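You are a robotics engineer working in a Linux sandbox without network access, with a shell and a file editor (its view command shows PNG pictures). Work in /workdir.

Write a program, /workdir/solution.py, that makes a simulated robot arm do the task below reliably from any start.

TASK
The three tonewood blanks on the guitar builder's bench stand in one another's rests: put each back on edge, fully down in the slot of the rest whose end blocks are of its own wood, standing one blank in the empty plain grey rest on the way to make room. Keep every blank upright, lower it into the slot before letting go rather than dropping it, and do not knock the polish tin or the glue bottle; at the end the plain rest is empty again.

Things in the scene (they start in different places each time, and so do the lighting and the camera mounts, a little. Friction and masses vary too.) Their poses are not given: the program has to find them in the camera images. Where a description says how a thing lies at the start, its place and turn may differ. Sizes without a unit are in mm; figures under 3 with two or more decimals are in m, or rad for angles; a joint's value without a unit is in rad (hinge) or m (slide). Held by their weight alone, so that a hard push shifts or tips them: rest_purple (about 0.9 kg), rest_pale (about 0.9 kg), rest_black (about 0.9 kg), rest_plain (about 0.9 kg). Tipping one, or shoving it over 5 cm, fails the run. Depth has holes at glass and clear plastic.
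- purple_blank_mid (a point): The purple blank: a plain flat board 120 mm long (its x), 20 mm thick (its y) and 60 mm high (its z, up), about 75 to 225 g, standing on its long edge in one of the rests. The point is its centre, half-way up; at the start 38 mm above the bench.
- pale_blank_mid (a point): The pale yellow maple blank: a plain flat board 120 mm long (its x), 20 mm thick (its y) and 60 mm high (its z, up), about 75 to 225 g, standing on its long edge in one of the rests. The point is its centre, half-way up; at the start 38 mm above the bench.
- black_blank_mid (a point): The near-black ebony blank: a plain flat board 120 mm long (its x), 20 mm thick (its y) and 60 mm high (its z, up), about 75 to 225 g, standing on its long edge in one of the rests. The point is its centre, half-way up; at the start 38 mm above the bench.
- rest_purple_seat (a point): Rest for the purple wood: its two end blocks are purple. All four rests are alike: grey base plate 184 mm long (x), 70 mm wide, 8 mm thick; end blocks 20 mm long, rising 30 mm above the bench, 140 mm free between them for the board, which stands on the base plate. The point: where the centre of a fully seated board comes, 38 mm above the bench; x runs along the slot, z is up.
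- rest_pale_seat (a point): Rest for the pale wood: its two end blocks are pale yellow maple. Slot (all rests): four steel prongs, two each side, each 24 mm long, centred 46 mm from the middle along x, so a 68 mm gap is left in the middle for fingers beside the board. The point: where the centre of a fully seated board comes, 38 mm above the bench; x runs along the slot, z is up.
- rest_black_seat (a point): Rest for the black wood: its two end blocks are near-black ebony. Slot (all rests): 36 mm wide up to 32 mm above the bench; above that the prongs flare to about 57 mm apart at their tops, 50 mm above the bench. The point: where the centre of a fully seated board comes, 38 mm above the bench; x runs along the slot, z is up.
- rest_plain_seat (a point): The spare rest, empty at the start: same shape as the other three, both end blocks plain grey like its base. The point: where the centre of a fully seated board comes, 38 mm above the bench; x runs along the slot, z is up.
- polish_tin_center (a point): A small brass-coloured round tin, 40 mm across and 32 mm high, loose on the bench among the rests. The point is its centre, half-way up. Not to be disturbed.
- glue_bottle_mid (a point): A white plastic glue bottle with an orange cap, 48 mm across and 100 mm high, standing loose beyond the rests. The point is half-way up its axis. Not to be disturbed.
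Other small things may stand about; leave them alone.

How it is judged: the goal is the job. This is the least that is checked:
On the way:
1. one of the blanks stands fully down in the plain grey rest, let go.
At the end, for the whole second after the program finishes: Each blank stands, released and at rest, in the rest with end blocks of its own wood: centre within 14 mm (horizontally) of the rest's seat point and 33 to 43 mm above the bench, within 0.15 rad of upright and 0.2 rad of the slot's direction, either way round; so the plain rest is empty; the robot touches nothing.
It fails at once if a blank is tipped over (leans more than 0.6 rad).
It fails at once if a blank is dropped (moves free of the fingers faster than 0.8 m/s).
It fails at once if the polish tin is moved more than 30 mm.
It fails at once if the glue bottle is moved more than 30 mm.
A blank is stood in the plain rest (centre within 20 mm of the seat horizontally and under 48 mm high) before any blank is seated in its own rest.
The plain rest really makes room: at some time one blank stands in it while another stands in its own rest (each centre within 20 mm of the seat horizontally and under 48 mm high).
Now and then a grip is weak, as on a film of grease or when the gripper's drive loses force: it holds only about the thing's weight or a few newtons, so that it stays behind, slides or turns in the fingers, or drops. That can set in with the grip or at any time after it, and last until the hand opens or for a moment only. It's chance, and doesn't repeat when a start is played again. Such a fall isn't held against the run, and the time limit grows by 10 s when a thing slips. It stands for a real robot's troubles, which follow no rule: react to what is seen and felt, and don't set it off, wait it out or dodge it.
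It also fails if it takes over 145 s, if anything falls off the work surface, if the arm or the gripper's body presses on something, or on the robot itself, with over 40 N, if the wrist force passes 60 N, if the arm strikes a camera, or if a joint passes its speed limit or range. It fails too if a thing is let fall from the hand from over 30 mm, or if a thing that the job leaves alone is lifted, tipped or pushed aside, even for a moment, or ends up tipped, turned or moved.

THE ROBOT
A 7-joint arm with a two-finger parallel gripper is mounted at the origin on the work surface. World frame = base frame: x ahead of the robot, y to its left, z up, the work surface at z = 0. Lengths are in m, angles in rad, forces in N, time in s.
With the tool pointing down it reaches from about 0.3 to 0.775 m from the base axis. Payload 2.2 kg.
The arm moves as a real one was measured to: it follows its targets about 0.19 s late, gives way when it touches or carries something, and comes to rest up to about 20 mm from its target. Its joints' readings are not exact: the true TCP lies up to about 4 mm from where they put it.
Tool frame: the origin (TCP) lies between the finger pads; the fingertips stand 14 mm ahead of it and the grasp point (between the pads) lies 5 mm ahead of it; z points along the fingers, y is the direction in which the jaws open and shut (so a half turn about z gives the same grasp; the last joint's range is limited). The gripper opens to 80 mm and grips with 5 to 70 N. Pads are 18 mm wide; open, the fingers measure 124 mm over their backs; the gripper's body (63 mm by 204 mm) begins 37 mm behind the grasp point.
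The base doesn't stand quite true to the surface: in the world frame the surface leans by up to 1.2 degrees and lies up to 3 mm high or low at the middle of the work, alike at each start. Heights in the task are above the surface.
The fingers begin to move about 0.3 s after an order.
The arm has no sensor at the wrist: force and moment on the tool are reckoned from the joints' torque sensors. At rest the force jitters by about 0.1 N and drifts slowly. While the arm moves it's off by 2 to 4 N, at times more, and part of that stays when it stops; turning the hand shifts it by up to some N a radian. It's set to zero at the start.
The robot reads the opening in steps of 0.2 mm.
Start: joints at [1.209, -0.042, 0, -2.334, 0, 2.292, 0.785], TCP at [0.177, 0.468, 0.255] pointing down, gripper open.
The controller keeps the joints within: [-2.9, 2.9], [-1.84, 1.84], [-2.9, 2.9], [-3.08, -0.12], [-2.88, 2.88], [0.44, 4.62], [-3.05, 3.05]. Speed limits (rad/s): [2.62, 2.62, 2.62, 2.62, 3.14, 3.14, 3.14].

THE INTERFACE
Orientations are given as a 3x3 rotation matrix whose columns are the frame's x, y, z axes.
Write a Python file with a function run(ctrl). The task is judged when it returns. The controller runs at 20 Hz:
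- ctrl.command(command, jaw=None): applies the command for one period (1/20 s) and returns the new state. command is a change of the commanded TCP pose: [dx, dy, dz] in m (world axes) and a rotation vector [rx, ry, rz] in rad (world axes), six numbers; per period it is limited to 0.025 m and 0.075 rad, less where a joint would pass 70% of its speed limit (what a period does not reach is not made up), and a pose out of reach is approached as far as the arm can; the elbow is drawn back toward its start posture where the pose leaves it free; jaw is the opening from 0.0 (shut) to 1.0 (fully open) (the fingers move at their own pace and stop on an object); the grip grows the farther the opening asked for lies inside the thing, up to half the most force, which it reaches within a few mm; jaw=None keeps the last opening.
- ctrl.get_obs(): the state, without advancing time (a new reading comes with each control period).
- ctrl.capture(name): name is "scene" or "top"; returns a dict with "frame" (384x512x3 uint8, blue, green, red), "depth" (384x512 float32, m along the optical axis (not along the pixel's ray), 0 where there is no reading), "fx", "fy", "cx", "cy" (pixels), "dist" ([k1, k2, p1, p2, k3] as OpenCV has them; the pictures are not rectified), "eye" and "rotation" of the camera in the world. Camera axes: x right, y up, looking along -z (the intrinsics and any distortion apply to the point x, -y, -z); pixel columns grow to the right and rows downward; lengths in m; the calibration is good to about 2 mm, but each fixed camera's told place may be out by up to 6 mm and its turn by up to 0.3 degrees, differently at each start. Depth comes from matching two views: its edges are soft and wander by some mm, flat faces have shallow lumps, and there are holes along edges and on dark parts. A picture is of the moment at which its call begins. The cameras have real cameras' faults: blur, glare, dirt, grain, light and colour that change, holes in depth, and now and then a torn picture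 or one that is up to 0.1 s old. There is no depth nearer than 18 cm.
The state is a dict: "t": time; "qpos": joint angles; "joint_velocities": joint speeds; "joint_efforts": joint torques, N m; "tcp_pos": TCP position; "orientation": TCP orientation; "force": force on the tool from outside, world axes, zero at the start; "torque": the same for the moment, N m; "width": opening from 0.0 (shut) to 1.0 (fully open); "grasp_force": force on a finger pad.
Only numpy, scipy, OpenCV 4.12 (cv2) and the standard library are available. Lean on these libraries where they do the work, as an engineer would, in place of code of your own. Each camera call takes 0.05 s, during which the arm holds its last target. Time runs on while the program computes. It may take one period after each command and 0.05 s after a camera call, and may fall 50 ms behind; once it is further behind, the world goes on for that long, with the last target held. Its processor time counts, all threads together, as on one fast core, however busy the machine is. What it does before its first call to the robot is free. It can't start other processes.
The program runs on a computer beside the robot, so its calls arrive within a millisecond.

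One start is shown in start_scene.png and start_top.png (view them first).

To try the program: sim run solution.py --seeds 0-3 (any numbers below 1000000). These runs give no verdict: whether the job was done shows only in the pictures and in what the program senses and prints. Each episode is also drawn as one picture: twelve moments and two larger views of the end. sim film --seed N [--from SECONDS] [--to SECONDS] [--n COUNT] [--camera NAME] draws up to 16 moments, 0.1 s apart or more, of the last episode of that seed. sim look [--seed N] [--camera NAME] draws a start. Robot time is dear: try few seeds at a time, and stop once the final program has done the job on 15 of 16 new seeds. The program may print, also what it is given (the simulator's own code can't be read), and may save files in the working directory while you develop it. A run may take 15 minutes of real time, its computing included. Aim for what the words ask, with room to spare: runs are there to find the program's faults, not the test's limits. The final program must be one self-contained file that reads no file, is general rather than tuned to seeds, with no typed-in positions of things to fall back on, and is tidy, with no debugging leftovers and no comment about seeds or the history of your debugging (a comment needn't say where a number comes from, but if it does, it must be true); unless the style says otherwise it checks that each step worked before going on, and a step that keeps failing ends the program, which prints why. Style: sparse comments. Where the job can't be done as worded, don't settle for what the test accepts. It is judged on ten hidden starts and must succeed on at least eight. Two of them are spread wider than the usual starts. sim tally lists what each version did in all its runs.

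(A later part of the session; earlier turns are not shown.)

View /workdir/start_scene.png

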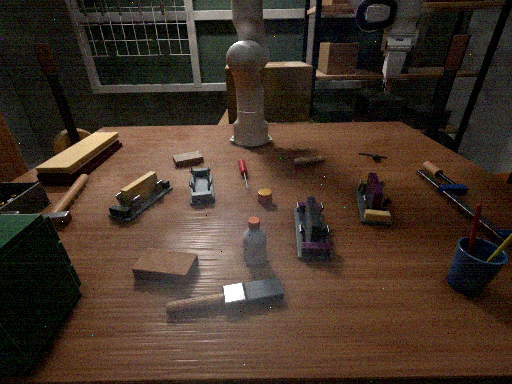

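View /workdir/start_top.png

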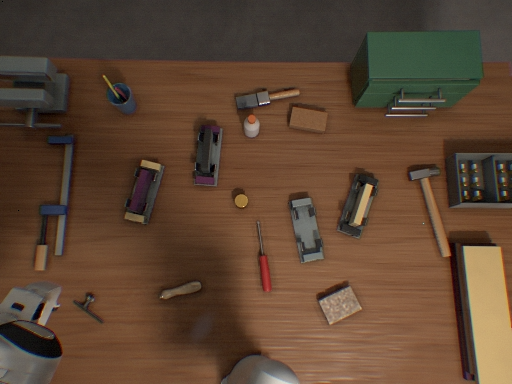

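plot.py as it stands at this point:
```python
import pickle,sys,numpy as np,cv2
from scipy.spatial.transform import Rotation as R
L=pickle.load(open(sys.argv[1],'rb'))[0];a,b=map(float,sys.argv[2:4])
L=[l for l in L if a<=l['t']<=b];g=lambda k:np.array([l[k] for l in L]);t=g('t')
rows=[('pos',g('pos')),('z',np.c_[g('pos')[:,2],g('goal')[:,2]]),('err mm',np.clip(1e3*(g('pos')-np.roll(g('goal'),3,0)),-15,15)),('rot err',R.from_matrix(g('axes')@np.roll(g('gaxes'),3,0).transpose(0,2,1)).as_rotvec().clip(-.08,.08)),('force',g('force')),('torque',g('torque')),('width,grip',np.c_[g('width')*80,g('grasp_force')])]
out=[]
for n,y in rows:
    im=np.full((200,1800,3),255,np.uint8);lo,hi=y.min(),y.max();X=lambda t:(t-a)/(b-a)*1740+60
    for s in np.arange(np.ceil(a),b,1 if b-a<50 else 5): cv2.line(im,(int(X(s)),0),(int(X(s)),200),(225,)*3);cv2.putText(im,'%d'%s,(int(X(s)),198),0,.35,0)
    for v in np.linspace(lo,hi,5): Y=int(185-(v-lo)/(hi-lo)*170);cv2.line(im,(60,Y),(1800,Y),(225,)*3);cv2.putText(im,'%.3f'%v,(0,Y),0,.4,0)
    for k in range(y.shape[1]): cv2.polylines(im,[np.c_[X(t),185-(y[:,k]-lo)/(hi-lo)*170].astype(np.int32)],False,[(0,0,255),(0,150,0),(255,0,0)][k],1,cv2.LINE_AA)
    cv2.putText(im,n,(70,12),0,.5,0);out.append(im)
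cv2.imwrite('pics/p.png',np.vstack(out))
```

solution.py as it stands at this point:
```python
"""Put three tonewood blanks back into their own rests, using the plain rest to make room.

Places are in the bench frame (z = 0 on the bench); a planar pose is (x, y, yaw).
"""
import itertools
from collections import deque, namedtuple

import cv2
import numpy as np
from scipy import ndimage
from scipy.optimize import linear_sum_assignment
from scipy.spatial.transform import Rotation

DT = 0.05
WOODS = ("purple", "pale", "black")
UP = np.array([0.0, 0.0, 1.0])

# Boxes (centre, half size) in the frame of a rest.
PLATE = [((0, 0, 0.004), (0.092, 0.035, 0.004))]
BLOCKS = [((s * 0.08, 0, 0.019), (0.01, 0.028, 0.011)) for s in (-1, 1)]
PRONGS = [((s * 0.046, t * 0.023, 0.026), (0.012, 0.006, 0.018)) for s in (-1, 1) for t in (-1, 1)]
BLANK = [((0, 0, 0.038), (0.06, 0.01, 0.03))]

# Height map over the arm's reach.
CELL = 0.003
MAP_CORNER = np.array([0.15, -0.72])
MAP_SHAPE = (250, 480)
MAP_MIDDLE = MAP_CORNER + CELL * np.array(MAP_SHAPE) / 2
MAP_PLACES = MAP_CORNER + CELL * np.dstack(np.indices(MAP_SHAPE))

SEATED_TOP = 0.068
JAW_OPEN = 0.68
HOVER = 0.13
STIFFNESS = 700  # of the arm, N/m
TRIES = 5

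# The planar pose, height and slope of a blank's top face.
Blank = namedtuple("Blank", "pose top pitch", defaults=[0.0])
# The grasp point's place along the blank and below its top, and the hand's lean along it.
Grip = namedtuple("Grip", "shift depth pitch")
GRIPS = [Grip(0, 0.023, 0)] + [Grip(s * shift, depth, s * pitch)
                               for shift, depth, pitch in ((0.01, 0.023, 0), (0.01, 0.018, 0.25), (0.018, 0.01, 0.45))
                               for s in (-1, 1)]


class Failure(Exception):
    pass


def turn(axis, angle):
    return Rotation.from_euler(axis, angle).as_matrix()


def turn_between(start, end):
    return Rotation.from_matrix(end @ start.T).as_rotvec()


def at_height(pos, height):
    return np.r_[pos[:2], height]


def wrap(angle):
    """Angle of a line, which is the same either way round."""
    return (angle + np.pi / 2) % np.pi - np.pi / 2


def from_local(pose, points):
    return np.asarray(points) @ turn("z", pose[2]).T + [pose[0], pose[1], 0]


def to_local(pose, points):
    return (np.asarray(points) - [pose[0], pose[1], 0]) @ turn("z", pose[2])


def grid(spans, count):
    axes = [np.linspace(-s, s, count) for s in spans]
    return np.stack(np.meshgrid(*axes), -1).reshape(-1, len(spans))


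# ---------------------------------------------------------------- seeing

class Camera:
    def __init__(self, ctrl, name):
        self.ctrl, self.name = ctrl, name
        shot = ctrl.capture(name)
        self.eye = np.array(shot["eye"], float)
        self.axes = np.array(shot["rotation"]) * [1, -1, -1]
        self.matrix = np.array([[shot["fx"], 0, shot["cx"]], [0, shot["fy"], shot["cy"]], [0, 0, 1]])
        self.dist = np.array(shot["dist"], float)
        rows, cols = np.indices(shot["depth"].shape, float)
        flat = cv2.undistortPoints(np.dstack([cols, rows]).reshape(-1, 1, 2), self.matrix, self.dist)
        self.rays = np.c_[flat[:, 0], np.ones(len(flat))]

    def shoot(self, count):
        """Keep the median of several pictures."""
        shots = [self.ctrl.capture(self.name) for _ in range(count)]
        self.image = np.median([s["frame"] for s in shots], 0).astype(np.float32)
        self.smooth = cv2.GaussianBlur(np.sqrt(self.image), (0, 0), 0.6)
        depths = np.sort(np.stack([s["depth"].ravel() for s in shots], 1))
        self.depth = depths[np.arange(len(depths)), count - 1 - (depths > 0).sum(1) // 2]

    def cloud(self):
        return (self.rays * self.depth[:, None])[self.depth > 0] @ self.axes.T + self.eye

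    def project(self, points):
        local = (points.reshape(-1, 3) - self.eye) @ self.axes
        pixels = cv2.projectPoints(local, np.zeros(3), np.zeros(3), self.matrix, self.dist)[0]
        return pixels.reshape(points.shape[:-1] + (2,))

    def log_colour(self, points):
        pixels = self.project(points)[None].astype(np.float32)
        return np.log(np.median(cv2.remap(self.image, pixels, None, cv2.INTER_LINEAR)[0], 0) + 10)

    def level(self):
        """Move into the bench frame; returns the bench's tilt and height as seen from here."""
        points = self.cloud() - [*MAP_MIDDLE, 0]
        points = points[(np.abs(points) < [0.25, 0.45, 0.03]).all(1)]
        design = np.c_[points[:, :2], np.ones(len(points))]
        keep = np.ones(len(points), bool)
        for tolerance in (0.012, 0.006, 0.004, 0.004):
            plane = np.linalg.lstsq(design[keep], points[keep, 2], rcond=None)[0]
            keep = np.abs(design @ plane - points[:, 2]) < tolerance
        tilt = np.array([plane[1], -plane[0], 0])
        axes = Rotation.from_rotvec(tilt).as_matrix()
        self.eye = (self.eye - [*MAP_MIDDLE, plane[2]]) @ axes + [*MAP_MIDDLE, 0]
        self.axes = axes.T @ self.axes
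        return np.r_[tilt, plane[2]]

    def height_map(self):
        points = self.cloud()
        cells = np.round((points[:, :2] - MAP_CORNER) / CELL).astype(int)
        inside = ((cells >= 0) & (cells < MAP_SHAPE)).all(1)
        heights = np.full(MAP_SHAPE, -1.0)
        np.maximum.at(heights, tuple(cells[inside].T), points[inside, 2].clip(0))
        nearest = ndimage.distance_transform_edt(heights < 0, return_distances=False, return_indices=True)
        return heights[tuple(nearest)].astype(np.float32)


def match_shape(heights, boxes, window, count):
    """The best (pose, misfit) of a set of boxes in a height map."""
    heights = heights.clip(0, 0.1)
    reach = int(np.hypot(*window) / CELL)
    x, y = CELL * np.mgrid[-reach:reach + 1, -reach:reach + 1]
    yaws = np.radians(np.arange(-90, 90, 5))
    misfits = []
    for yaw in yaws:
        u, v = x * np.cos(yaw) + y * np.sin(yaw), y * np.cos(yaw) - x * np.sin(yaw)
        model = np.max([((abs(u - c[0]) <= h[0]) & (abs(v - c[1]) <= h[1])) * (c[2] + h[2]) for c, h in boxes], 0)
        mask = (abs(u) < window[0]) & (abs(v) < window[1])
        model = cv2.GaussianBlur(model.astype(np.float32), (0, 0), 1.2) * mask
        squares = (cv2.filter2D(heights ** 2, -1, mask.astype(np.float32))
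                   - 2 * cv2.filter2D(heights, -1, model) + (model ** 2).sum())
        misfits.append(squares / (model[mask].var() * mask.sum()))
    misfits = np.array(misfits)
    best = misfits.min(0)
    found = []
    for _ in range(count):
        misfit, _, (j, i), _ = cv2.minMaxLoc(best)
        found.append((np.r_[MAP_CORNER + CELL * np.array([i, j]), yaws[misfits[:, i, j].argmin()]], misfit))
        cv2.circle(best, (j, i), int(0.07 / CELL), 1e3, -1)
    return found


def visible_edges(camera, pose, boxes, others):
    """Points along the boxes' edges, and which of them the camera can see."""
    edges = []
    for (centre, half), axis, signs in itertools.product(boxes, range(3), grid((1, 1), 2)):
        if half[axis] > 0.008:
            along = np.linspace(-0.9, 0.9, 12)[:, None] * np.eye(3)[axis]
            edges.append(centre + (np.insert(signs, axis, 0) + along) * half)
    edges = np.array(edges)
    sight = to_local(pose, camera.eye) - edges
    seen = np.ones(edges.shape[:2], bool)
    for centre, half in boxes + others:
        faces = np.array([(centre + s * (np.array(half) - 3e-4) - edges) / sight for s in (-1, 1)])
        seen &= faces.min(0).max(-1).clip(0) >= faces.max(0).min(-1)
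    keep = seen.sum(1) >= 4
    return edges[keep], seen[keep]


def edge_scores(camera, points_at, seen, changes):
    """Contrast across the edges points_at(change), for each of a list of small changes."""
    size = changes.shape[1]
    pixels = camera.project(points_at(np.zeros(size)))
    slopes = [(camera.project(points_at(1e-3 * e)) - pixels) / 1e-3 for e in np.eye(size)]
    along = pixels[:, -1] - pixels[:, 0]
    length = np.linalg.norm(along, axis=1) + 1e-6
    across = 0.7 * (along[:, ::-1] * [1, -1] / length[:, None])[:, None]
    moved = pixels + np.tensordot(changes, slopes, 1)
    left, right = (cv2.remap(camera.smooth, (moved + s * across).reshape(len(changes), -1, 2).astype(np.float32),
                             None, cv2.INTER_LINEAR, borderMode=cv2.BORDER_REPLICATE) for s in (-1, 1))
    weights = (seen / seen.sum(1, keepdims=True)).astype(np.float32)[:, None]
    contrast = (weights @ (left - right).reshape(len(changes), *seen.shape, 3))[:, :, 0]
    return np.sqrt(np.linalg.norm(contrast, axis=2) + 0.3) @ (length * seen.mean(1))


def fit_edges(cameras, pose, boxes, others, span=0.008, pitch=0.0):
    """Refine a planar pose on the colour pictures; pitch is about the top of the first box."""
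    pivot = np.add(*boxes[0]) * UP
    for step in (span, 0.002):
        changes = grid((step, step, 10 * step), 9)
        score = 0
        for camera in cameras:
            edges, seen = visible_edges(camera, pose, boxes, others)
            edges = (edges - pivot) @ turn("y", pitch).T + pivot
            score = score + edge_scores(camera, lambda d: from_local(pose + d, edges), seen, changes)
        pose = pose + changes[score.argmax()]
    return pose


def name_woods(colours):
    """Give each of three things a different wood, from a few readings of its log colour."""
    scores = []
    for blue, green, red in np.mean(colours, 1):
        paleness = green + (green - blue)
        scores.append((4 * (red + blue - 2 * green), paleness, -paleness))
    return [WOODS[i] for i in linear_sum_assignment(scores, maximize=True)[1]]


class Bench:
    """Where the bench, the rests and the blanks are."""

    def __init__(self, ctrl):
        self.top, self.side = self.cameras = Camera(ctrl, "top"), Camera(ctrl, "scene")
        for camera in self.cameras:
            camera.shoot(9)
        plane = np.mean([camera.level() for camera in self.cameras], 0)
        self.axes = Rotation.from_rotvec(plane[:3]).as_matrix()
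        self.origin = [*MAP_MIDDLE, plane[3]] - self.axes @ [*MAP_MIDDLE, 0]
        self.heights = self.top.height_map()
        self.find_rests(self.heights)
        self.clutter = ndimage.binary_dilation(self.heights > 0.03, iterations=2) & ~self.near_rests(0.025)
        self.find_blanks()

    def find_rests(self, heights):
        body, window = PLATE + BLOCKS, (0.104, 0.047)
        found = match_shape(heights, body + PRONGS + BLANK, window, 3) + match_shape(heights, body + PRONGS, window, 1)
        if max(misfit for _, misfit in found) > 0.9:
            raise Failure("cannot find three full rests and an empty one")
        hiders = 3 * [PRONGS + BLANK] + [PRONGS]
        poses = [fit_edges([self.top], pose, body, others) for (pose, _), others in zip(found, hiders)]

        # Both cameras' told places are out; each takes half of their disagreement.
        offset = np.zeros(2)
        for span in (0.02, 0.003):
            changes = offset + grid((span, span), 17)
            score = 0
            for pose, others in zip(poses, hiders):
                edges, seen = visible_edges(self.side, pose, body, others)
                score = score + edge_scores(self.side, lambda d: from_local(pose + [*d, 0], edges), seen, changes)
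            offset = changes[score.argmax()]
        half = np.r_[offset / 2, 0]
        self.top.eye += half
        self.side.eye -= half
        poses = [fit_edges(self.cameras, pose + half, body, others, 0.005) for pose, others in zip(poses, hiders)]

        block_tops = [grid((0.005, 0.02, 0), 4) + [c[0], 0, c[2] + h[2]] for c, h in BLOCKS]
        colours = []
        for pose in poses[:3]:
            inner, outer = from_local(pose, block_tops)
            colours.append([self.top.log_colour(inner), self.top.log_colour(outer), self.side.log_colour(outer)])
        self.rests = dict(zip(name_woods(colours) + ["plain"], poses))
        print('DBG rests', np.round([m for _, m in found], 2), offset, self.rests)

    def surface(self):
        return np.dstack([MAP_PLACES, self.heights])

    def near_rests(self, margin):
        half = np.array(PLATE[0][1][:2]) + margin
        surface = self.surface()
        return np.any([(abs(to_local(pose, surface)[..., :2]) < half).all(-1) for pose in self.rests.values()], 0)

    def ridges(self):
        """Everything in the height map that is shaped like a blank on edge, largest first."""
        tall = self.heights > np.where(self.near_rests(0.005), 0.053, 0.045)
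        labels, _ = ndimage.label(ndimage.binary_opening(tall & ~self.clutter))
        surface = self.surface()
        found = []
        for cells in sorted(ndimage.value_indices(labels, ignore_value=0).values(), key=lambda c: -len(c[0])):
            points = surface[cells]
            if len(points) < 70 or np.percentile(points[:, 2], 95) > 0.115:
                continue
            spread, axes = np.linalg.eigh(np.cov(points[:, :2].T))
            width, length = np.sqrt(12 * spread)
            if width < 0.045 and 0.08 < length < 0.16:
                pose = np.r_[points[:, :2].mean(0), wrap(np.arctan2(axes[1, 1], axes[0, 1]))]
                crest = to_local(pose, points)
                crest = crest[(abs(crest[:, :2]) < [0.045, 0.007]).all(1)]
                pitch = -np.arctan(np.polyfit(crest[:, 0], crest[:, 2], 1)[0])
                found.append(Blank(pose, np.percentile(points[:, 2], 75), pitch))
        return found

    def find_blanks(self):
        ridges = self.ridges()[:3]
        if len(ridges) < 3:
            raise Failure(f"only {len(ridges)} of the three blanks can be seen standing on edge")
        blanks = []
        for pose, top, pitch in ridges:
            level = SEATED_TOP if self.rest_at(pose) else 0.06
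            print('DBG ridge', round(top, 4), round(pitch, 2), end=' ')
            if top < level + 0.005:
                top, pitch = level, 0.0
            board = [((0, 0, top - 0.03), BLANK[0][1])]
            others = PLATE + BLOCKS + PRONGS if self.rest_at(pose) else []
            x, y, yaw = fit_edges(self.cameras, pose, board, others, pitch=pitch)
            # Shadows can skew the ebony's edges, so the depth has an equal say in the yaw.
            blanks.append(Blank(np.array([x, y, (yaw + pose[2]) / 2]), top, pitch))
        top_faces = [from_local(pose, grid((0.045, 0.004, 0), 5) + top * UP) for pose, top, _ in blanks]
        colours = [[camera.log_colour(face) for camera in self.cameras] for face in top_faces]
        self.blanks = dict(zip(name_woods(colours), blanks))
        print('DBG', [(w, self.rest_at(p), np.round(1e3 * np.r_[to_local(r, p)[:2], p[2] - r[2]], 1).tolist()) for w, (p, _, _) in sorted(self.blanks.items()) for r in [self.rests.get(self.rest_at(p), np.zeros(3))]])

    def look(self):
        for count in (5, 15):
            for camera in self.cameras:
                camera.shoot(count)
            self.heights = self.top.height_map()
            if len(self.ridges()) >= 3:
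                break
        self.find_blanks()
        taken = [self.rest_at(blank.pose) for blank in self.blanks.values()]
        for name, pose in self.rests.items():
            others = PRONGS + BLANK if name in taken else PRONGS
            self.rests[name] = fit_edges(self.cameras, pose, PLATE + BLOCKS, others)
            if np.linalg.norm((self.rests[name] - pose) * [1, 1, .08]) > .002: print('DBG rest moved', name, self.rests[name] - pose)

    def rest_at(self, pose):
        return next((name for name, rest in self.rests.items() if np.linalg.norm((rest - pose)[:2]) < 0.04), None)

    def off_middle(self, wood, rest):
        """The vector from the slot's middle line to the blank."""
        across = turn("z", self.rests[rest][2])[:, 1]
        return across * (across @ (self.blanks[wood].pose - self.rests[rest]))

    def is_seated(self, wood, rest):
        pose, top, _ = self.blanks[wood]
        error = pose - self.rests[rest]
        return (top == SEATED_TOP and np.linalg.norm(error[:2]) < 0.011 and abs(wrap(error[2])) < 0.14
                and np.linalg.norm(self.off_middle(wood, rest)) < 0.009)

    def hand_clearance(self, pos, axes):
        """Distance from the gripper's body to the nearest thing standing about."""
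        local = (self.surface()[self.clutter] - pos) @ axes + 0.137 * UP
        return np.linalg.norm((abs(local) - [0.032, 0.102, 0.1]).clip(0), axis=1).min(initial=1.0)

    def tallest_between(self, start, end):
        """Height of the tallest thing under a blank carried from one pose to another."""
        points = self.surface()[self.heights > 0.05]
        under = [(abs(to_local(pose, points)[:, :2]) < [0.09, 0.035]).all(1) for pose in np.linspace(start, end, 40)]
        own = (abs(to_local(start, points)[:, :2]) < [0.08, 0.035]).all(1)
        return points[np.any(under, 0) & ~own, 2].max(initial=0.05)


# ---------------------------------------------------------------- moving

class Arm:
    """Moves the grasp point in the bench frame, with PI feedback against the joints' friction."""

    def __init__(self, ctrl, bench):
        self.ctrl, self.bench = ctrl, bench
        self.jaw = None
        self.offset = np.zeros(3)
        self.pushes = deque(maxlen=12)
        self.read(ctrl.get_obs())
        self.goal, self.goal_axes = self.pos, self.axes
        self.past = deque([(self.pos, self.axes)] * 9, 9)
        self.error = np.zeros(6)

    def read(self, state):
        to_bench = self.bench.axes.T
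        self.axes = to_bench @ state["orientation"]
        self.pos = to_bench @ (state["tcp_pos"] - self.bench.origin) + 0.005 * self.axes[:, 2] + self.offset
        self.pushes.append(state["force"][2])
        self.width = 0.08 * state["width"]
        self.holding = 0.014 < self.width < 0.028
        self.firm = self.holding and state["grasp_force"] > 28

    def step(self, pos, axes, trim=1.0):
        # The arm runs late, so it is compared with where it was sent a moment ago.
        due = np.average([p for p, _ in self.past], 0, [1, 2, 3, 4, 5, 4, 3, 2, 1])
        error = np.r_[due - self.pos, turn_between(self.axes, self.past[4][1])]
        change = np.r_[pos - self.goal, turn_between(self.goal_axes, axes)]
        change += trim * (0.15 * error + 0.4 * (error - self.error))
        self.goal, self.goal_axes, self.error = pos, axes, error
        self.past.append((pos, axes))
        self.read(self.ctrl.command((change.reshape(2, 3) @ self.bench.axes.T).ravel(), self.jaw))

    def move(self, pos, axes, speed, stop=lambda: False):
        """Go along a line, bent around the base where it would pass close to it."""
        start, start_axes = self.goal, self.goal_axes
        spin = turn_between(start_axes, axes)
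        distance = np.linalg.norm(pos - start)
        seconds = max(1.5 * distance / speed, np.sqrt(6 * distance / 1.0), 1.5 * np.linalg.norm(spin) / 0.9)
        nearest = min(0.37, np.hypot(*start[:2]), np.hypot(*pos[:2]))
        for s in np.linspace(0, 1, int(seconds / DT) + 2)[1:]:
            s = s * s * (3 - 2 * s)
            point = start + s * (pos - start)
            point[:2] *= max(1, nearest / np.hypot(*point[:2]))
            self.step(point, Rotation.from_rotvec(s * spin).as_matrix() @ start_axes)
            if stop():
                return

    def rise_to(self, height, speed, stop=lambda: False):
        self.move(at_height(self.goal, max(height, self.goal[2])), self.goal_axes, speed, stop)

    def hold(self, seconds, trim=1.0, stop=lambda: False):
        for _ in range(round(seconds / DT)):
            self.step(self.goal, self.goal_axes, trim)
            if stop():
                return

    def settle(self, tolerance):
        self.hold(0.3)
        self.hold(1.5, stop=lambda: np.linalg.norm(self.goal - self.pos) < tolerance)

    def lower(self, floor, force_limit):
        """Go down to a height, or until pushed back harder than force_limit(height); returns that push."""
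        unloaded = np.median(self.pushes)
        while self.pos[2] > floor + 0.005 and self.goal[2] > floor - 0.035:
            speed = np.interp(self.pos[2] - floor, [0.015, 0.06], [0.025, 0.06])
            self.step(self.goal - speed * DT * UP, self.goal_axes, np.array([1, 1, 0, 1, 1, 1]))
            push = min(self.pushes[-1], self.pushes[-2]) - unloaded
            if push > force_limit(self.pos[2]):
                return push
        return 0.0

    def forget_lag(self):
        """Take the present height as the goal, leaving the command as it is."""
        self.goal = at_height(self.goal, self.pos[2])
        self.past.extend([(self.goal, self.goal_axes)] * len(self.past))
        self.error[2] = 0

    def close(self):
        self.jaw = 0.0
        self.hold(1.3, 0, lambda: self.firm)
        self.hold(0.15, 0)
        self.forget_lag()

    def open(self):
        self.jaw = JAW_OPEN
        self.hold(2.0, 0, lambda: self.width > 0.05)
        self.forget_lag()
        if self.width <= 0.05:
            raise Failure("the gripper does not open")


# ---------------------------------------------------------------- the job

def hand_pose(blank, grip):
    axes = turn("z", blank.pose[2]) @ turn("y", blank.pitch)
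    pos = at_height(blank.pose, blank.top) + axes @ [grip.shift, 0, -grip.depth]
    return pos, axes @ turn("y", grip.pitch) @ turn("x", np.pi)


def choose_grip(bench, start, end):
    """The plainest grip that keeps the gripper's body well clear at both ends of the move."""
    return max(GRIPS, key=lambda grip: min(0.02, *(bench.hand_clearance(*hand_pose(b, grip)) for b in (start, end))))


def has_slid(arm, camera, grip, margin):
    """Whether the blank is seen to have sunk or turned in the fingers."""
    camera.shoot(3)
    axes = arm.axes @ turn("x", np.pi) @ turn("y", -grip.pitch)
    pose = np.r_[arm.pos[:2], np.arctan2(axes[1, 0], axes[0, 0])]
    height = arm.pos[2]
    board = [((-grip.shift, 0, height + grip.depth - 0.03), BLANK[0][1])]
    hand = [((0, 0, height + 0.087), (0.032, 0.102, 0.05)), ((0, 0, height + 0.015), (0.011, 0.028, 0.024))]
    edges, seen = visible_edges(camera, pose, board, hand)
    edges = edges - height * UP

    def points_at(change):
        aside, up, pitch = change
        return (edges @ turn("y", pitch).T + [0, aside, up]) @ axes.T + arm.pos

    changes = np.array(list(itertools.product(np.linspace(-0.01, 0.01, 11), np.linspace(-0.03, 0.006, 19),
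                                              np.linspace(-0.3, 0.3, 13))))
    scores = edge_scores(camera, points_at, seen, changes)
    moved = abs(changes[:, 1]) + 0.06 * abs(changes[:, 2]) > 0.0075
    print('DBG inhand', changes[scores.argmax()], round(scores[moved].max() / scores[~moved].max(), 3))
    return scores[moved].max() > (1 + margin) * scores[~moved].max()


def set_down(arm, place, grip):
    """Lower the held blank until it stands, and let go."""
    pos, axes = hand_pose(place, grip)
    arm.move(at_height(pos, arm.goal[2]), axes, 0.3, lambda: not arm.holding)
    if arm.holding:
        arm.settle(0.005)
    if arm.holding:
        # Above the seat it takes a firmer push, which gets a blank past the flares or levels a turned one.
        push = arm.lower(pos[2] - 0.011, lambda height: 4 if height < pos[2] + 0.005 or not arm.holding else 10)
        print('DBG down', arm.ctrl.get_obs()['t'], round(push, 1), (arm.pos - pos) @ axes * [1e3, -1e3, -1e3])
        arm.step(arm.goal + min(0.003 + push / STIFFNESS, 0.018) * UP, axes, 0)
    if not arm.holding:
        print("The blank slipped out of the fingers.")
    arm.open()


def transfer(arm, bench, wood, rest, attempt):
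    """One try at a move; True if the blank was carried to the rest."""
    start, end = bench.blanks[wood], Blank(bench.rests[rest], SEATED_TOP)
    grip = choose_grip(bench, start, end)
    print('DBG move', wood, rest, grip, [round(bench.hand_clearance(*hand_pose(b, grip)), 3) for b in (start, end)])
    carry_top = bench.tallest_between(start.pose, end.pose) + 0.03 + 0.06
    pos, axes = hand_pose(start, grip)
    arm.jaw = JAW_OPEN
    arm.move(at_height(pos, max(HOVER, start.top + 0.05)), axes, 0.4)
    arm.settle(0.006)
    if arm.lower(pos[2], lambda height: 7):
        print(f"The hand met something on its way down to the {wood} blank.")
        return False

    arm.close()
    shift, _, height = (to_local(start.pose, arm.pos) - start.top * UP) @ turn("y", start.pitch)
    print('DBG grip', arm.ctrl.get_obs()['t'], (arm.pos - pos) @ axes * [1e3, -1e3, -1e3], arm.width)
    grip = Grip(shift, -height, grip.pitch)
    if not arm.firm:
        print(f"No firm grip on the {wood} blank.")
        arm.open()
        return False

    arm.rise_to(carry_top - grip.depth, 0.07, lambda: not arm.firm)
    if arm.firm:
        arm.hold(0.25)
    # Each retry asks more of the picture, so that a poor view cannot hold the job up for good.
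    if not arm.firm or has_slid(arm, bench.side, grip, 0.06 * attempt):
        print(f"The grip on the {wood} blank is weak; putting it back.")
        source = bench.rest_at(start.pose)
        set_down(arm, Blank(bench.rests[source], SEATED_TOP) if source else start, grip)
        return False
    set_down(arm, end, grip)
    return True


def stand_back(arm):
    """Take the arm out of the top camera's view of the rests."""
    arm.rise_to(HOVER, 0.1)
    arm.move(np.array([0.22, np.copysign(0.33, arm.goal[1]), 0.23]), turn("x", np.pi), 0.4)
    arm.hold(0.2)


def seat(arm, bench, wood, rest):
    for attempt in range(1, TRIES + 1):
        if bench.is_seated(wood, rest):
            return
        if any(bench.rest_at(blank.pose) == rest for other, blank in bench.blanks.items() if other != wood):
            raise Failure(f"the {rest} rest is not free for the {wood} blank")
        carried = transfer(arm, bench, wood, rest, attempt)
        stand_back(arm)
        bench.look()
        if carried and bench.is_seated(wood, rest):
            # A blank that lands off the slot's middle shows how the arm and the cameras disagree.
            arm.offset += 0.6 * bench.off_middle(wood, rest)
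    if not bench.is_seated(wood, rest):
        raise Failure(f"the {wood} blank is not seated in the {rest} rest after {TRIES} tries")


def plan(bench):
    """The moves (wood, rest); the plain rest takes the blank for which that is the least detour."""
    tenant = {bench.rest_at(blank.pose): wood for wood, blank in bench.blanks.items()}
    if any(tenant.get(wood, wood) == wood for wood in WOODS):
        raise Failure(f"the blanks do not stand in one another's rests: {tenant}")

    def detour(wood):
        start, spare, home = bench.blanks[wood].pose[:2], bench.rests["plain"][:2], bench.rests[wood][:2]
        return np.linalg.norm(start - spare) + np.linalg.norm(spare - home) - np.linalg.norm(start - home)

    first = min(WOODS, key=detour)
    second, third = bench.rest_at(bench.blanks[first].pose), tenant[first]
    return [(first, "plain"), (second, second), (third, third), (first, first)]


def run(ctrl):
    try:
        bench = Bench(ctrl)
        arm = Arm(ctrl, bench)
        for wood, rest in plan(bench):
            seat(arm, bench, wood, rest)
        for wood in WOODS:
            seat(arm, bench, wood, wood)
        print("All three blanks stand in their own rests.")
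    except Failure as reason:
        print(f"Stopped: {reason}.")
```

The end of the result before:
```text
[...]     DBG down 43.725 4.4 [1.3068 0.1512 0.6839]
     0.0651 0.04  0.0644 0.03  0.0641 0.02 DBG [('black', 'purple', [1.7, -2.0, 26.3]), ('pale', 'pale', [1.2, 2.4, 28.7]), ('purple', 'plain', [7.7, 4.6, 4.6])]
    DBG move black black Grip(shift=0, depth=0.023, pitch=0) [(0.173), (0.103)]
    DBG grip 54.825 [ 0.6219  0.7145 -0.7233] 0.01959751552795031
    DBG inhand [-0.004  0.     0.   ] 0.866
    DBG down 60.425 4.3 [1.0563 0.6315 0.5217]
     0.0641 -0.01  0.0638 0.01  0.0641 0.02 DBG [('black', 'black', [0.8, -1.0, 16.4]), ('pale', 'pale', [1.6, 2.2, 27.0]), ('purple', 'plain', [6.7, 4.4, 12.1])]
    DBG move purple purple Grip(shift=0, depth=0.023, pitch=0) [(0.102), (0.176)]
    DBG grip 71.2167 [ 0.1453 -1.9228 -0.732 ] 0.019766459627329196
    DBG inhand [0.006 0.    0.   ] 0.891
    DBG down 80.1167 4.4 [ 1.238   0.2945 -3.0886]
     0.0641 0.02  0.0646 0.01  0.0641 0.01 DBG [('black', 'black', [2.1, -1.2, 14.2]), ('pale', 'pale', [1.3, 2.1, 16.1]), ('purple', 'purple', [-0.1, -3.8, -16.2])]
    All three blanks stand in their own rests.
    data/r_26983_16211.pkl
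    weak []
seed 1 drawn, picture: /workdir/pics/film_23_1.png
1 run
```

```bash
cd /workdir; python3 - <<'E'
s=open('solution.py').read()
def rep(a,b):
    global s
    assert s.count(a)==1,a
    s=s.replace(a,b)
rep('''        distance = np.linalg.norm(pos - start)
''','''        distance = np.linalg.norm(pos - start)
        if axes[2, 2] > -0.99:  # a leaning hand makes the wrist joints turn fast
            speed = min(speed, 0.22)
''')
rep("self.surface()[self.heights > 0.05]","self.surface()[(self.heights > 0.05) & (self.clutter | (self.heights < 0.115))]")
rep("[0.22, np.copysign(0.33,","[0.2, np.copysign(0.34,")
rep("2].max(initial=0.05)","2].max(initial=0.05)")
rep("self.surface()[(self.heights > 0.05) & (self.clutter | (self.heights < 0.115))]","self.surface()[(self.heights > 0.05) & (self.heights < 0.16)]  # anything higher is the arm")
open('solution.py','w').write(s)
E
(cat solution.py wrap.txt; echo; echo "GRIPS[:] = [GRIPS[5]]") > inj.py; sim run inj.py --seeds 11 > o2.txt; sed 's/DBG ridge//g; s/np.float64//g' o2.txt | cut -c1-200; python3 plot.py $(grep -o 'data/r_.*pkl' o2.txt) 2 90; cp $(grep -o '/workdir/pics/film.*png' o2.txt) pics/f.png
```

View /workdir/pics/f.png

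```text
seed 11: ran (74.9 s, 2.1 s of it while the program computed)
  peaks (forces smoothed over 0.04 s; joint_speed as a share of its limit): {'wrist_N': 6.94, 'joint_speed': 0.73}
  printed:
    DBG rests [0.11 0.17 0.3  0.25] [ 0.0054 -0.0032] {'black': array([0.4249, 0.0859, 0.01  ]), 'purple': array([ 0.6562, -0.0899, -0.3791]), 'pale': array([ 0.5127,  0.2051, -0.2891]), 'plain': arra
     0.0642 0.05  0.0645 0.02  0.0644 0.0 DBG [('black', 'purple', [-3.5, -1.0, 4.7]), ('pale', 'black', [1.1, -0.4, -3.3]), ('purple', 'pale', [1.4, 0.8, -7.5])]
    DBG move black plain Grip(shift=-0.018, depth=0.01, pitch=-0.45) [(0.055), (0.176)]
    DBG grip 10.0417 [ 0.6724  1.0355 -0.707 ] 0.019766459627329196
    DBG inhand [-0.004  0.002  0.05 ] 0.959
    DBG down 16.5417 4.2 [ 1.2838 -1.0751 -2.2272]
     0.0644 0.07  0.0671 0.02  0.0646 -0.01 DBG [('black', 'plain', [3.4, 0.9, 42.4]), ('pale', 'black', [1.5, -0.4, -8.0]), ('purple', 'pale', [1.2, 0.9, -12.1])]
    DBG move purple purple Grip(shift=-0.018, depth=0.01, pitch=-0.45) [(0.156), (0.053)]
    DBG grip 27.8667 [ 0.2082  1.2249 -1.0772] 0.019935403726708077
    DBG inhand [-0.004  0.     0.   ] 0.999
    DBG down 34.8667 4.7 [3.175  0.0322 0.4266]
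     0.0664 0.0  0.0651 0.0  0.0634 -0.0 DBG [('black', 'plain', [2.7, 1.1, 49.9]), ('pale', 'black', [1.4, -0.5, -9.4]), ('purple', 'purple', [2.9, -3.7, 67.1])]
    DBG move pale pale Grip(shift=-0.018, depth=0.01, pitch=-0.45) [(0.108), (0.155)]
    DBG grip 45.8333 [ 0.8548  1.8248 -3.473 ] 0.019766459627329196
    DBG inhand [-0.002  0.004  0.05 ] 0.988
    DBG down 51.4333 4.4 [ 1.5268  1.107  -0.0192]
     0.0642 0.07  0.0661 0.01  0.0642 0.0 DBG [('black', 'plain', [4.1, -1.5, 85.1]), ('pale', 'pale', [2.8, -1.6, 20.8]), ('purple', 'purple', [2.9, -3.2, 59.5])]
    DBG move black black Grip(shift=-0.018, depth=0.01, pitch=-0.45) [(0.181), (0.113)]
    DBG grip 62.9583 [-1.2341 -1.4341 -1.3287] 0.019935403726708077
    DBG inhand [ 0.002 -0.012 -0.15 ] 1.002
    DBG down 69.3583 4.1 [1.8413 0.089  0.0264]
     0.0643 0.04  0.0637 0.02  0.0647 0.04 DBG [('black', 'black', [-1.8, -0.3, -60.0]), ('pale', 'pale', [2.7, -2.1, 24.3]), ('purple', 'purple', [3.3, -3.8, 69.8])]
    All three blanks stand in their own rests.
    data/r_27664_16407.pkl
    weak []
seed 11 drawn, picture: /workdir/pics/film_24_11.png
1 run
```

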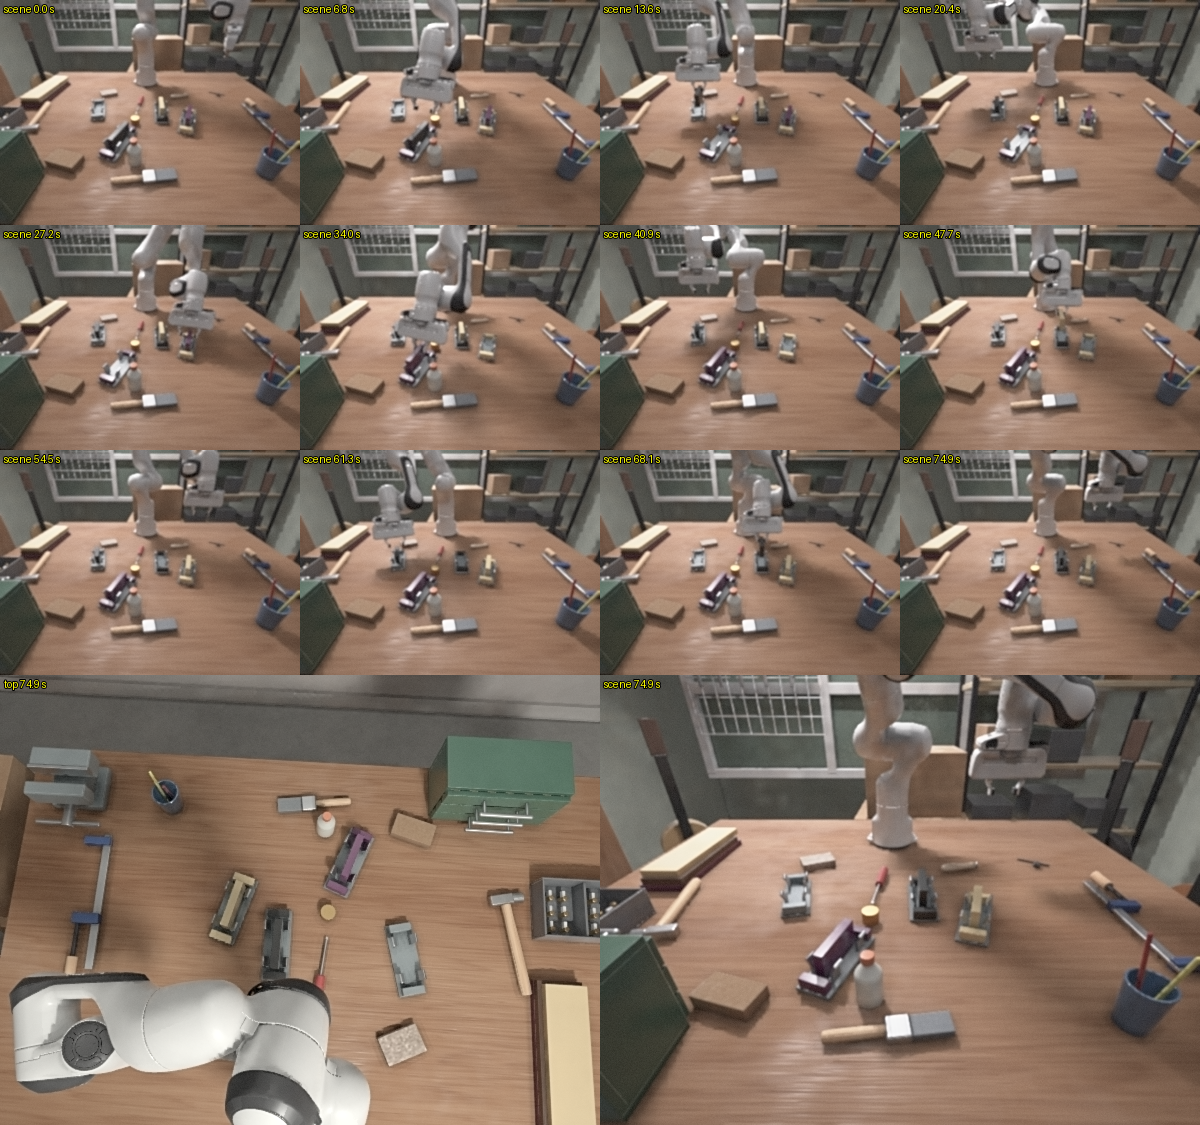

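```bash
cd /workdir; python3 - <<'E'
import pickle,numpy as np,glob
np.set_printoptions(precision=2,suppress=True,linewidth=200)
for f in sorted(glob.glob('data/r_*')+glob.glob('old/r_*')):
    L,S=pickle.load(open(f,'rb'));print(f,np.array([L[s['i']-1]['qpos'][2] for s in S[2:] if s['name']=='top']))
L,S=pickle.load(open('data/r_27664_16407.pkl','rb'))
for l in L[::12]:
    if l['t']>36: print(round(l['t'],1),l['pos'],l['qpos'],np.round(1e3*np.linalg.norm(l['pos']-l['goal'])))
E
```

```text
data/r_26983_16211.pkl [-0.14 -0.12 -0.34  0.23  0.14]
data/r_27664_15826.pkl [-0.18 -0.16 -0.16 -0.06 -0.04 -0.32  0.23  0.38]
data/r_27664_16407.pkl [ 1.86  1.87  0.14 -1.55]
data/r_28118_15826.pkl [ 0.27  0.2   0.17 -0.19  0.29 -0.24 -0.37 -0.25]
old/r_26687_88421.pkl [-0.12 -0.34  0.25  0.17]
old/r_27664_88865.pkl [ 0.11  0.09  0.01 -0.32  0.24  0.38]
old/r_27717_88931.pkl [-0.24  0.24  0.19 -0.33]
old/r_27992_88439.pkl [-0.24 -0.19  0.34 -0.27  0.11]
old/r_28071_88934.pkl [ 0.27 -0.34 -0.18  0.14]
old/r_28952_88850.pkl [ 0.27 -0.29 -0.17 -0.29  0.19]
old/r_30102_88947.pkl [-0.18  0.36  0.21  0.36 -0.17 -0.26]
old/r_30402_88831.pkl [ 0.11 -0.17 -0.34  0.25]
old/r_30649_88853.pkl [-0.23  0.15  0.25 -0.22 -0.35]
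old/r_30705_88420.pkl [ 0.16  0.29  0.04 -0.31]
old/r_30799_88947.pkl [-0.45 -0.18 -0.29  0.24]
36.2 [ 0.65 -0.09  0.08] [-2.75 -0.69  2.72 -2.04  0.87  3.08  0.4 ] 25.0
36.8 [ 0.64 -0.08  0.13] [-2.57 -0.59  2.52 -2.1   0.9   2.97  0.43] 7.0
37.4 [ 0.56 -0.15  0.15] [-2.45 -0.44  2.29 -2.31  0.91  2.88  0.2 ] 67.0
38.0 [ 0.4  -0.21  0.17] [-2.49  0.12  1.95 -2.67 -0.13  2.76  0.53] 128.0
38.6 [ 0.23 -0.32  0.23] [-2.9   0.91  1.89 -2.64 -0.9   2.05  0.5 ] 36.0
39.9 [ 0.21 -0.33  0.23] [-2.89  1.03  1.86 -2.62 -1.    1.94  0.48] 9.0
40.5 [ 0.24 -0.28  0.22] [-2.85  1.03  1.89 -2.72 -1.05  2.01  0.63] 31.0
41.1 [ 0.31 -0.2   0.19] [-2.63  0.96  1.82 -2.8  -1.13  2.25  0.94] 44.0
41.7 [ 0.36 -0.07  0.17] [-2.32  0.69  1.8  -2.88 -1.32  2.61  1.44] 41.0
42.3 [0.38 0.03 0.14] [-1.91  0.41  1.67 -2.82 -1.67  2.85  2.1 ] 32.0
42.9 [0.41 0.08 0.13] [-1.5   0.37  1.46 -2.71 -1.83  2.83  2.42] 8.0
43.5 [0.41 0.08 0.12] [-1.4   0.37  1.38 -2.69 -1.9   2.82  2.5 ] 11.0
44.1 [0.41 0.08 0.09] [-1.2   0.47  1.17 -2.65 -2.06  2.75  2.62] 9.0
44.7 [0.41 0.09 0.07] [-1.07  0.52  1.05 -2.62 -2.15  2.72  2.7 ] 6.0
45.3 [0.41 0.09 0.06] [-1.    0.53  0.98 -2.6  -2.2   2.72  2.76] 1.0
45.9 [0.41 0.09 0.06] [-0.97  0.52  0.96 -2.59 -2.21  2.72  2.78] 4.0
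46.5 [0.41 0.09 0.07] [-0.96  0.45  0.95 -2.59 -2.18  2.81  2.78] 18.0
47.1 [0.41 0.09 0.11] [-0.94  0.18  0.95 -2.63 -2.03  2.99  2.77] 9.0
47.9 [0.41 0.08 0.13] [-0.79  0.1   0.79 -2.64 -1.97  3.07  2.73] 6.0
48.5 [0.45 0.15 0.14] [-0.54  0.15  0.74 -2.56 -1.56  2.9   2.59] 42.0
49.1 [0.5  0.21 0.12] [-0.25  0.34  0.6  -2.35 -1.33  2.73  2.58] 9.0
49.7 [0.5  0.21 0.13] [-0.1   0.3   0.47 -2.34 -1.28  2.73  2.56] 11.0
50.3 [0.49 0.21 0.1 ] [ 0.05  0.33  0.3  -2.35 -1.35  2.79  2.65] 21.0
50.9 [0.5  0.21 0.07] [ 0.17  0.42  0.18 -2.29 -1.45  2.83  2.76] 16.0
51.5 [0.5  0.21 0.06] [ 0.25  0.46  0.09 -2.26 -1.5   2.86  2.83] 8.0
52.1 [0.5  0.21 0.06] [ 0.3   0.46  0.04 -2.26 -1.49  2.88  2.83] 8.0
52.7 [0.51 0.21 0.07] [ 0.32  0.44  0.02 -2.27 -1.38  2.89  2.74] 24.0
53.3 [0.5  0.21 0.13] [ 0.33  0.26  0.02 -2.38 -1.16  2.87  2.51] 4.0
53.9 [0.44 0.24 0.14] [ 0.4   0.13  0.08 -2.5  -0.82  2.82  2.25] 63.0
54.5 [0.26 0.31 0.21] [ 0.75 -0.29  0.14 -2.73 -0.12  2.52  1.84] 47.0
55.8 [0.2  0.33 0.23] [ 0.91 -0.35  0.13 -2.72  0.05  2.39  1.78] 6.0
56.4 [0.21 0.32 0.22] [ 0.92 -0.35  0.08 -2.74  0.03  2.39  1.74] 22.0
57.0 [0.26 0.26 0.21] [ 0.82 -0.41 -0.03 -2.84 -0.09  2.52  1.6 ] 35.0
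57.6 [0.34 0.15 0.19] [ 0.62 -0.38 -0.23 -2.91 -0.26  2.7   1.29] 50.0
58.2 [0.37 0.   0.17] [ 0.45 -0.35 -0.59 -2.98 -0.38  2.91  0.83] 45.0
58.8 [ 0.35 -0.11  0.15] [ 0.52 -0.34 -1.09 -2.99 -0.39  3.06  0.35] 35.0
59.4 [ 0.38 -0.2   0.14] [ 0.97 -0.39 -1.69 -2.8  -0.29  3.07  0.01] 24.0
60.0 [ 0.4  -0.24  0.13] [ 1.12 -0.48 -1.89 -2.68 -0.21  3.03 -0.17] 6.0
60.6 [ 0.39 -0.25  0.12] [ 1.18 -0.49 -1.95 -2.66 -0.16  3.03 -0.23] 10.0
61.2 [ 0.39 -0.25  0.09] [ 1.38 -0.51 -2.14 -2.65 -0.11  3.12 -0.29] 10.0
61.8 [ 0.4  -0.25  0.07] [ 1.48 -0.56 -2.23 -2.63 -0.04  3.18 -0.37] 6.0
62.4 [ 0.4  -0.25  0.06] [ 1.53 -0.59 -2.27 -2.62  0.04  3.2  -0.44] 2.0
63.0 [ 0.4  -0.25  0.06] [ 1.54 -0.59 -2.27 -2.62  0.1   3.21 -0.49] 2.0
63.6 [ 0.4  -0.25  0.07] [ 1.51 -0.58 -2.22 -2.62  0.16  3.2  -0.52] 18.0
64.2 [ 0.39 -0.25  0.11] [ 1.31 -0.44 -2.   -2.66  0.2   3.08 -0.52] 10.0
65.0 [ 0.39 -0.25  0.13] [ 1.21 -0.4  -1.9  -2.67  0.21  3.03 -0.49] 1.0
65.6 [ 0.4  -0.21  0.13] [ 1.2  -0.39 -1.81 -2.73  0.24  3.09 -0.42] 28.0
66.2 [ 0.4  -0.1   0.13] [ 1.37 -0.31 -1.64 -2.89  0.43  3.33 -0.16] 41.0
66.8 [0.4  0.02 0.12] [ 2.02 -0.19 -1.81 -2.92  0.71  3.49  0.16] 35.0
67.4 [0.41 0.08 0.13] [ 2.51 -0.18 -2.03 -2.81  1.09  3.54  0.08] 8.0
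68.0 [0.41 0.08 0.12] [ 2.52 -0.29 -2.03 -2.78  1.12  3.62  0.02] 13.0
68.6 [0.41 0.08 0.09] [ 2.56 -0.51 -2.12 -2.75  0.99  3.79  0.02] 12.0
69.2 [0.41 0.09 0.06] [ 2.6  -0.64 -2.2  -2.73  0.9   3.9   0.06] 5.0
69.8 [0.41 0.09 0.06] [ 2.61 -0.67 -2.21 -2.72  0.87  3.94  0.07] 3.0
70.4 [0.41 0.09 0.06] [ 2.61 -0.67 -2.21 -2.72  0.87  3.94  0.07] 13.0
71.0 [0.41 0.09 0.11] [ 2.5  -0.4  -2.03 -2.76  1.07  3.7   0.02] 14.0
71.6 [0.38 0.09 0.13] [ 2.53 -0.19 -1.96 -2.75  1.45  3.53 -0.21] 50.0
72.2 [0.29 0.23 0.19] [ 2.62 -0.39 -1.59 -2.47  2.18  3.9  -0.61] 66.0
72.8 [0.21 0.32 0.23] [ 2.9  -0.72 -1.55 -2.26  2.3   4.19 -0.51] 21.0
```

```bash
cd /workdir; python3 - <<'E'
s=open('solution.py').read()
def rep(a,b):
    global s
    assert s.count(a)==1,a
    s=s.replace(a,b)
a=s.index("# The grasp point's place");b=s.index("class Failure")
s=s[:a]+'''# The grasp point's place along the blank and below its top; far from the middle it must be above the prongs.
Grip = namedtuple("Grip", "shift depth")
GRIPS = [Grip(0, 0.023)] + [Grip(side * shift, depth)
                            for shift, depth in ((0.012, 0.023), (0.02, 0.005), (0.03, 0.004), (0.04, 0.0))
                            for side in (-1, 1)]


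'''+s[b:]
rep('''        if axes[2, 2] > -0.99:  # a leaning hand makes the wrist joints turn fast
            speed = min(speed, 0.22)
''','')
rep('axes @ turn("y", grip.pitch) @ turn','axes @ turn')
rep(' @ turn("y", -grip.pitch)','')
rep("Grip(shift, -height, grip.pitch)","Grip(shift, -height)")
rep("min(0.02, *(","min(0.018, *(")
rep("nearest = min(0.37,","nearest = min(0.39,")
open('solution.py','w').write(s)
E
(cat solution.py wrap.txt; echo; echo "GRIPS[:] = [GRIPS[7]]") > inj.py; sim run inj.py --seeds 11 > o2.txt; sed 's/DBG ridge//g; s/np.float64//g' o2.txt | cut -c1-200; cp $(grep -o '/workdir/pics/film.*png' o2.txt) pics/f.png
```

View /workdir/pics/f.png

```text
seed 11: ran (77.31 s, 2.31 s of it while the program computed)
  peaks (forces smoothed over 0.04 s; joint_speed as a share of its limit): {'wrist_N': 9.54, 'joint_speed': 0.43}
  printed:
    DBG rests [0.11 0.17 0.3  0.25] [ 0.0054 -0.0032] {'black': array([0.4249, 0.0859, 0.01  ]), 'purple': array([ 0.6562, -0.0899, -0.3791]), 'pale': array([ 0.5127,  0.2051, -0.2891]), 'plain': arra
     0.0642 0.05  0.0645 0.02  0.0644 0.0 DBG [('black', 'purple', [-3.5, -1.0, 4.7]), ('pale', 'black', [1.1, -0.4, -3.3]), ('purple', 'pale', [1.4, 0.8, -7.5])]
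    DBG move black plain Grip(shift=-0.04, depth=0.0) [(0.057), (0.178)]
    DBG grip 7.8917 [-1.0602  0.0065 -1.6171] 0.01959751552795031
    DBG inhand [-0.002  0.002  0.05 ] 0.953
    DBG down 13.8917 4.4 [ 1.0054 -1.3716 -1.4953]
     0.0645 0.07  0.0658 -0.0  0.0649 0.02 DBG [('black', 'plain', [3.9, 2.2, 65.9]), ('pale', 'black', [1.5, -0.3, -17.8]), ('purple', 'pale', [2.0, 0.9, 1.8])]
    DBG move purple purple Grip(shift=-0.04, depth=0.0) [(0.156), (0.053)]
    DBG grip 23.0417 [-0.4522  1.3304 -1.2157] 0.01959751552795031
    DBG inhand [0.    0.004 0.05 ] 0.984
    DBG down 29.5417 4.0 [1.0477 0.583  0.6197]
     0.0665 0.01  0.064 -0.0  0.0651 0.0 DBG [('black', 'plain', [4.2, 2.4, 84.8]), ('pale', 'black', [1.8, -0.5, -19.3]), ('purple', 'purple', [2.1, -1.7, 76.7])]
    DBG move pale pale Grip(shift=-0.04, depth=0.0) [(0.112), (0.157)]
    DBG grip 38.6 [ 0.788   0.2447 -1.8606] 0.01959751552795031
    DBG inhand [-0.006  0.006 -0.3  ] 1.072
    The grip on the pale blank is weak; putting it back.
    DBG down 42.85 6.2 [ 1.0622 -0.0996 -0.0142]
     0.0658 0.01  0.0638 -0.0  0.0642 -0.0 DBG [('black', 'plain', [4.0, 1.7, 65.5]), ('pale', 'black', [2.0, -0.1, 51.8]), ('purple', 'purple', [2.9, -2.2, 87.1])]
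    DBG move pale pale Grip(shift=-0.04, depth=0.0) [(0.107), (0.157)]
    DBG grip 51.175 [ 0.7816  0.048  -1.5117] 0.01942857142857143
    DBG inhand [-0.002  0.006  0.05 ] 1.03
    DBG down 56.625 4.8 [0.8454 0.1828 0.7837]
     0.0658 0.01  0.0648 0.06  0.0645 -0.02 DBG [('black', 'plain', [3.0, 1.0, 71.9]), ('pale', 'pale', [1.1, -3.3, 18.1]), ('purple', 'purple', [2.8, -2.0, 80.3])]
    DBG move black black Grip(shift=-0.04, depth=0.0) [(0.181), (0.113)]
    DBG grip 66.1417 [ 0.8451 -0.536  -1.4248] 0.01959751552795031
    DBG inhand [ 0.002 -0.002  0.   ] 0.994
    DBG down 71.9917 5.5 [1.6526 0.3066 0.2471]
     0.0641 0.06  0.0657 -0.01  0.0639 0.01 DBG [('black', 'black', [0.0, -2.9, -41.3]), ('pale', 'pale', [1.0, -3.6, 6.7]), ('purple', 'purple', [3.1, -2.1, 93.6])]
    All three blanks stand in their own rests.
    data/r_27664_16573.pkl
    weak []
seed 11 drawn, picture: /workdir/pics/film_25_11.png
1 run
```

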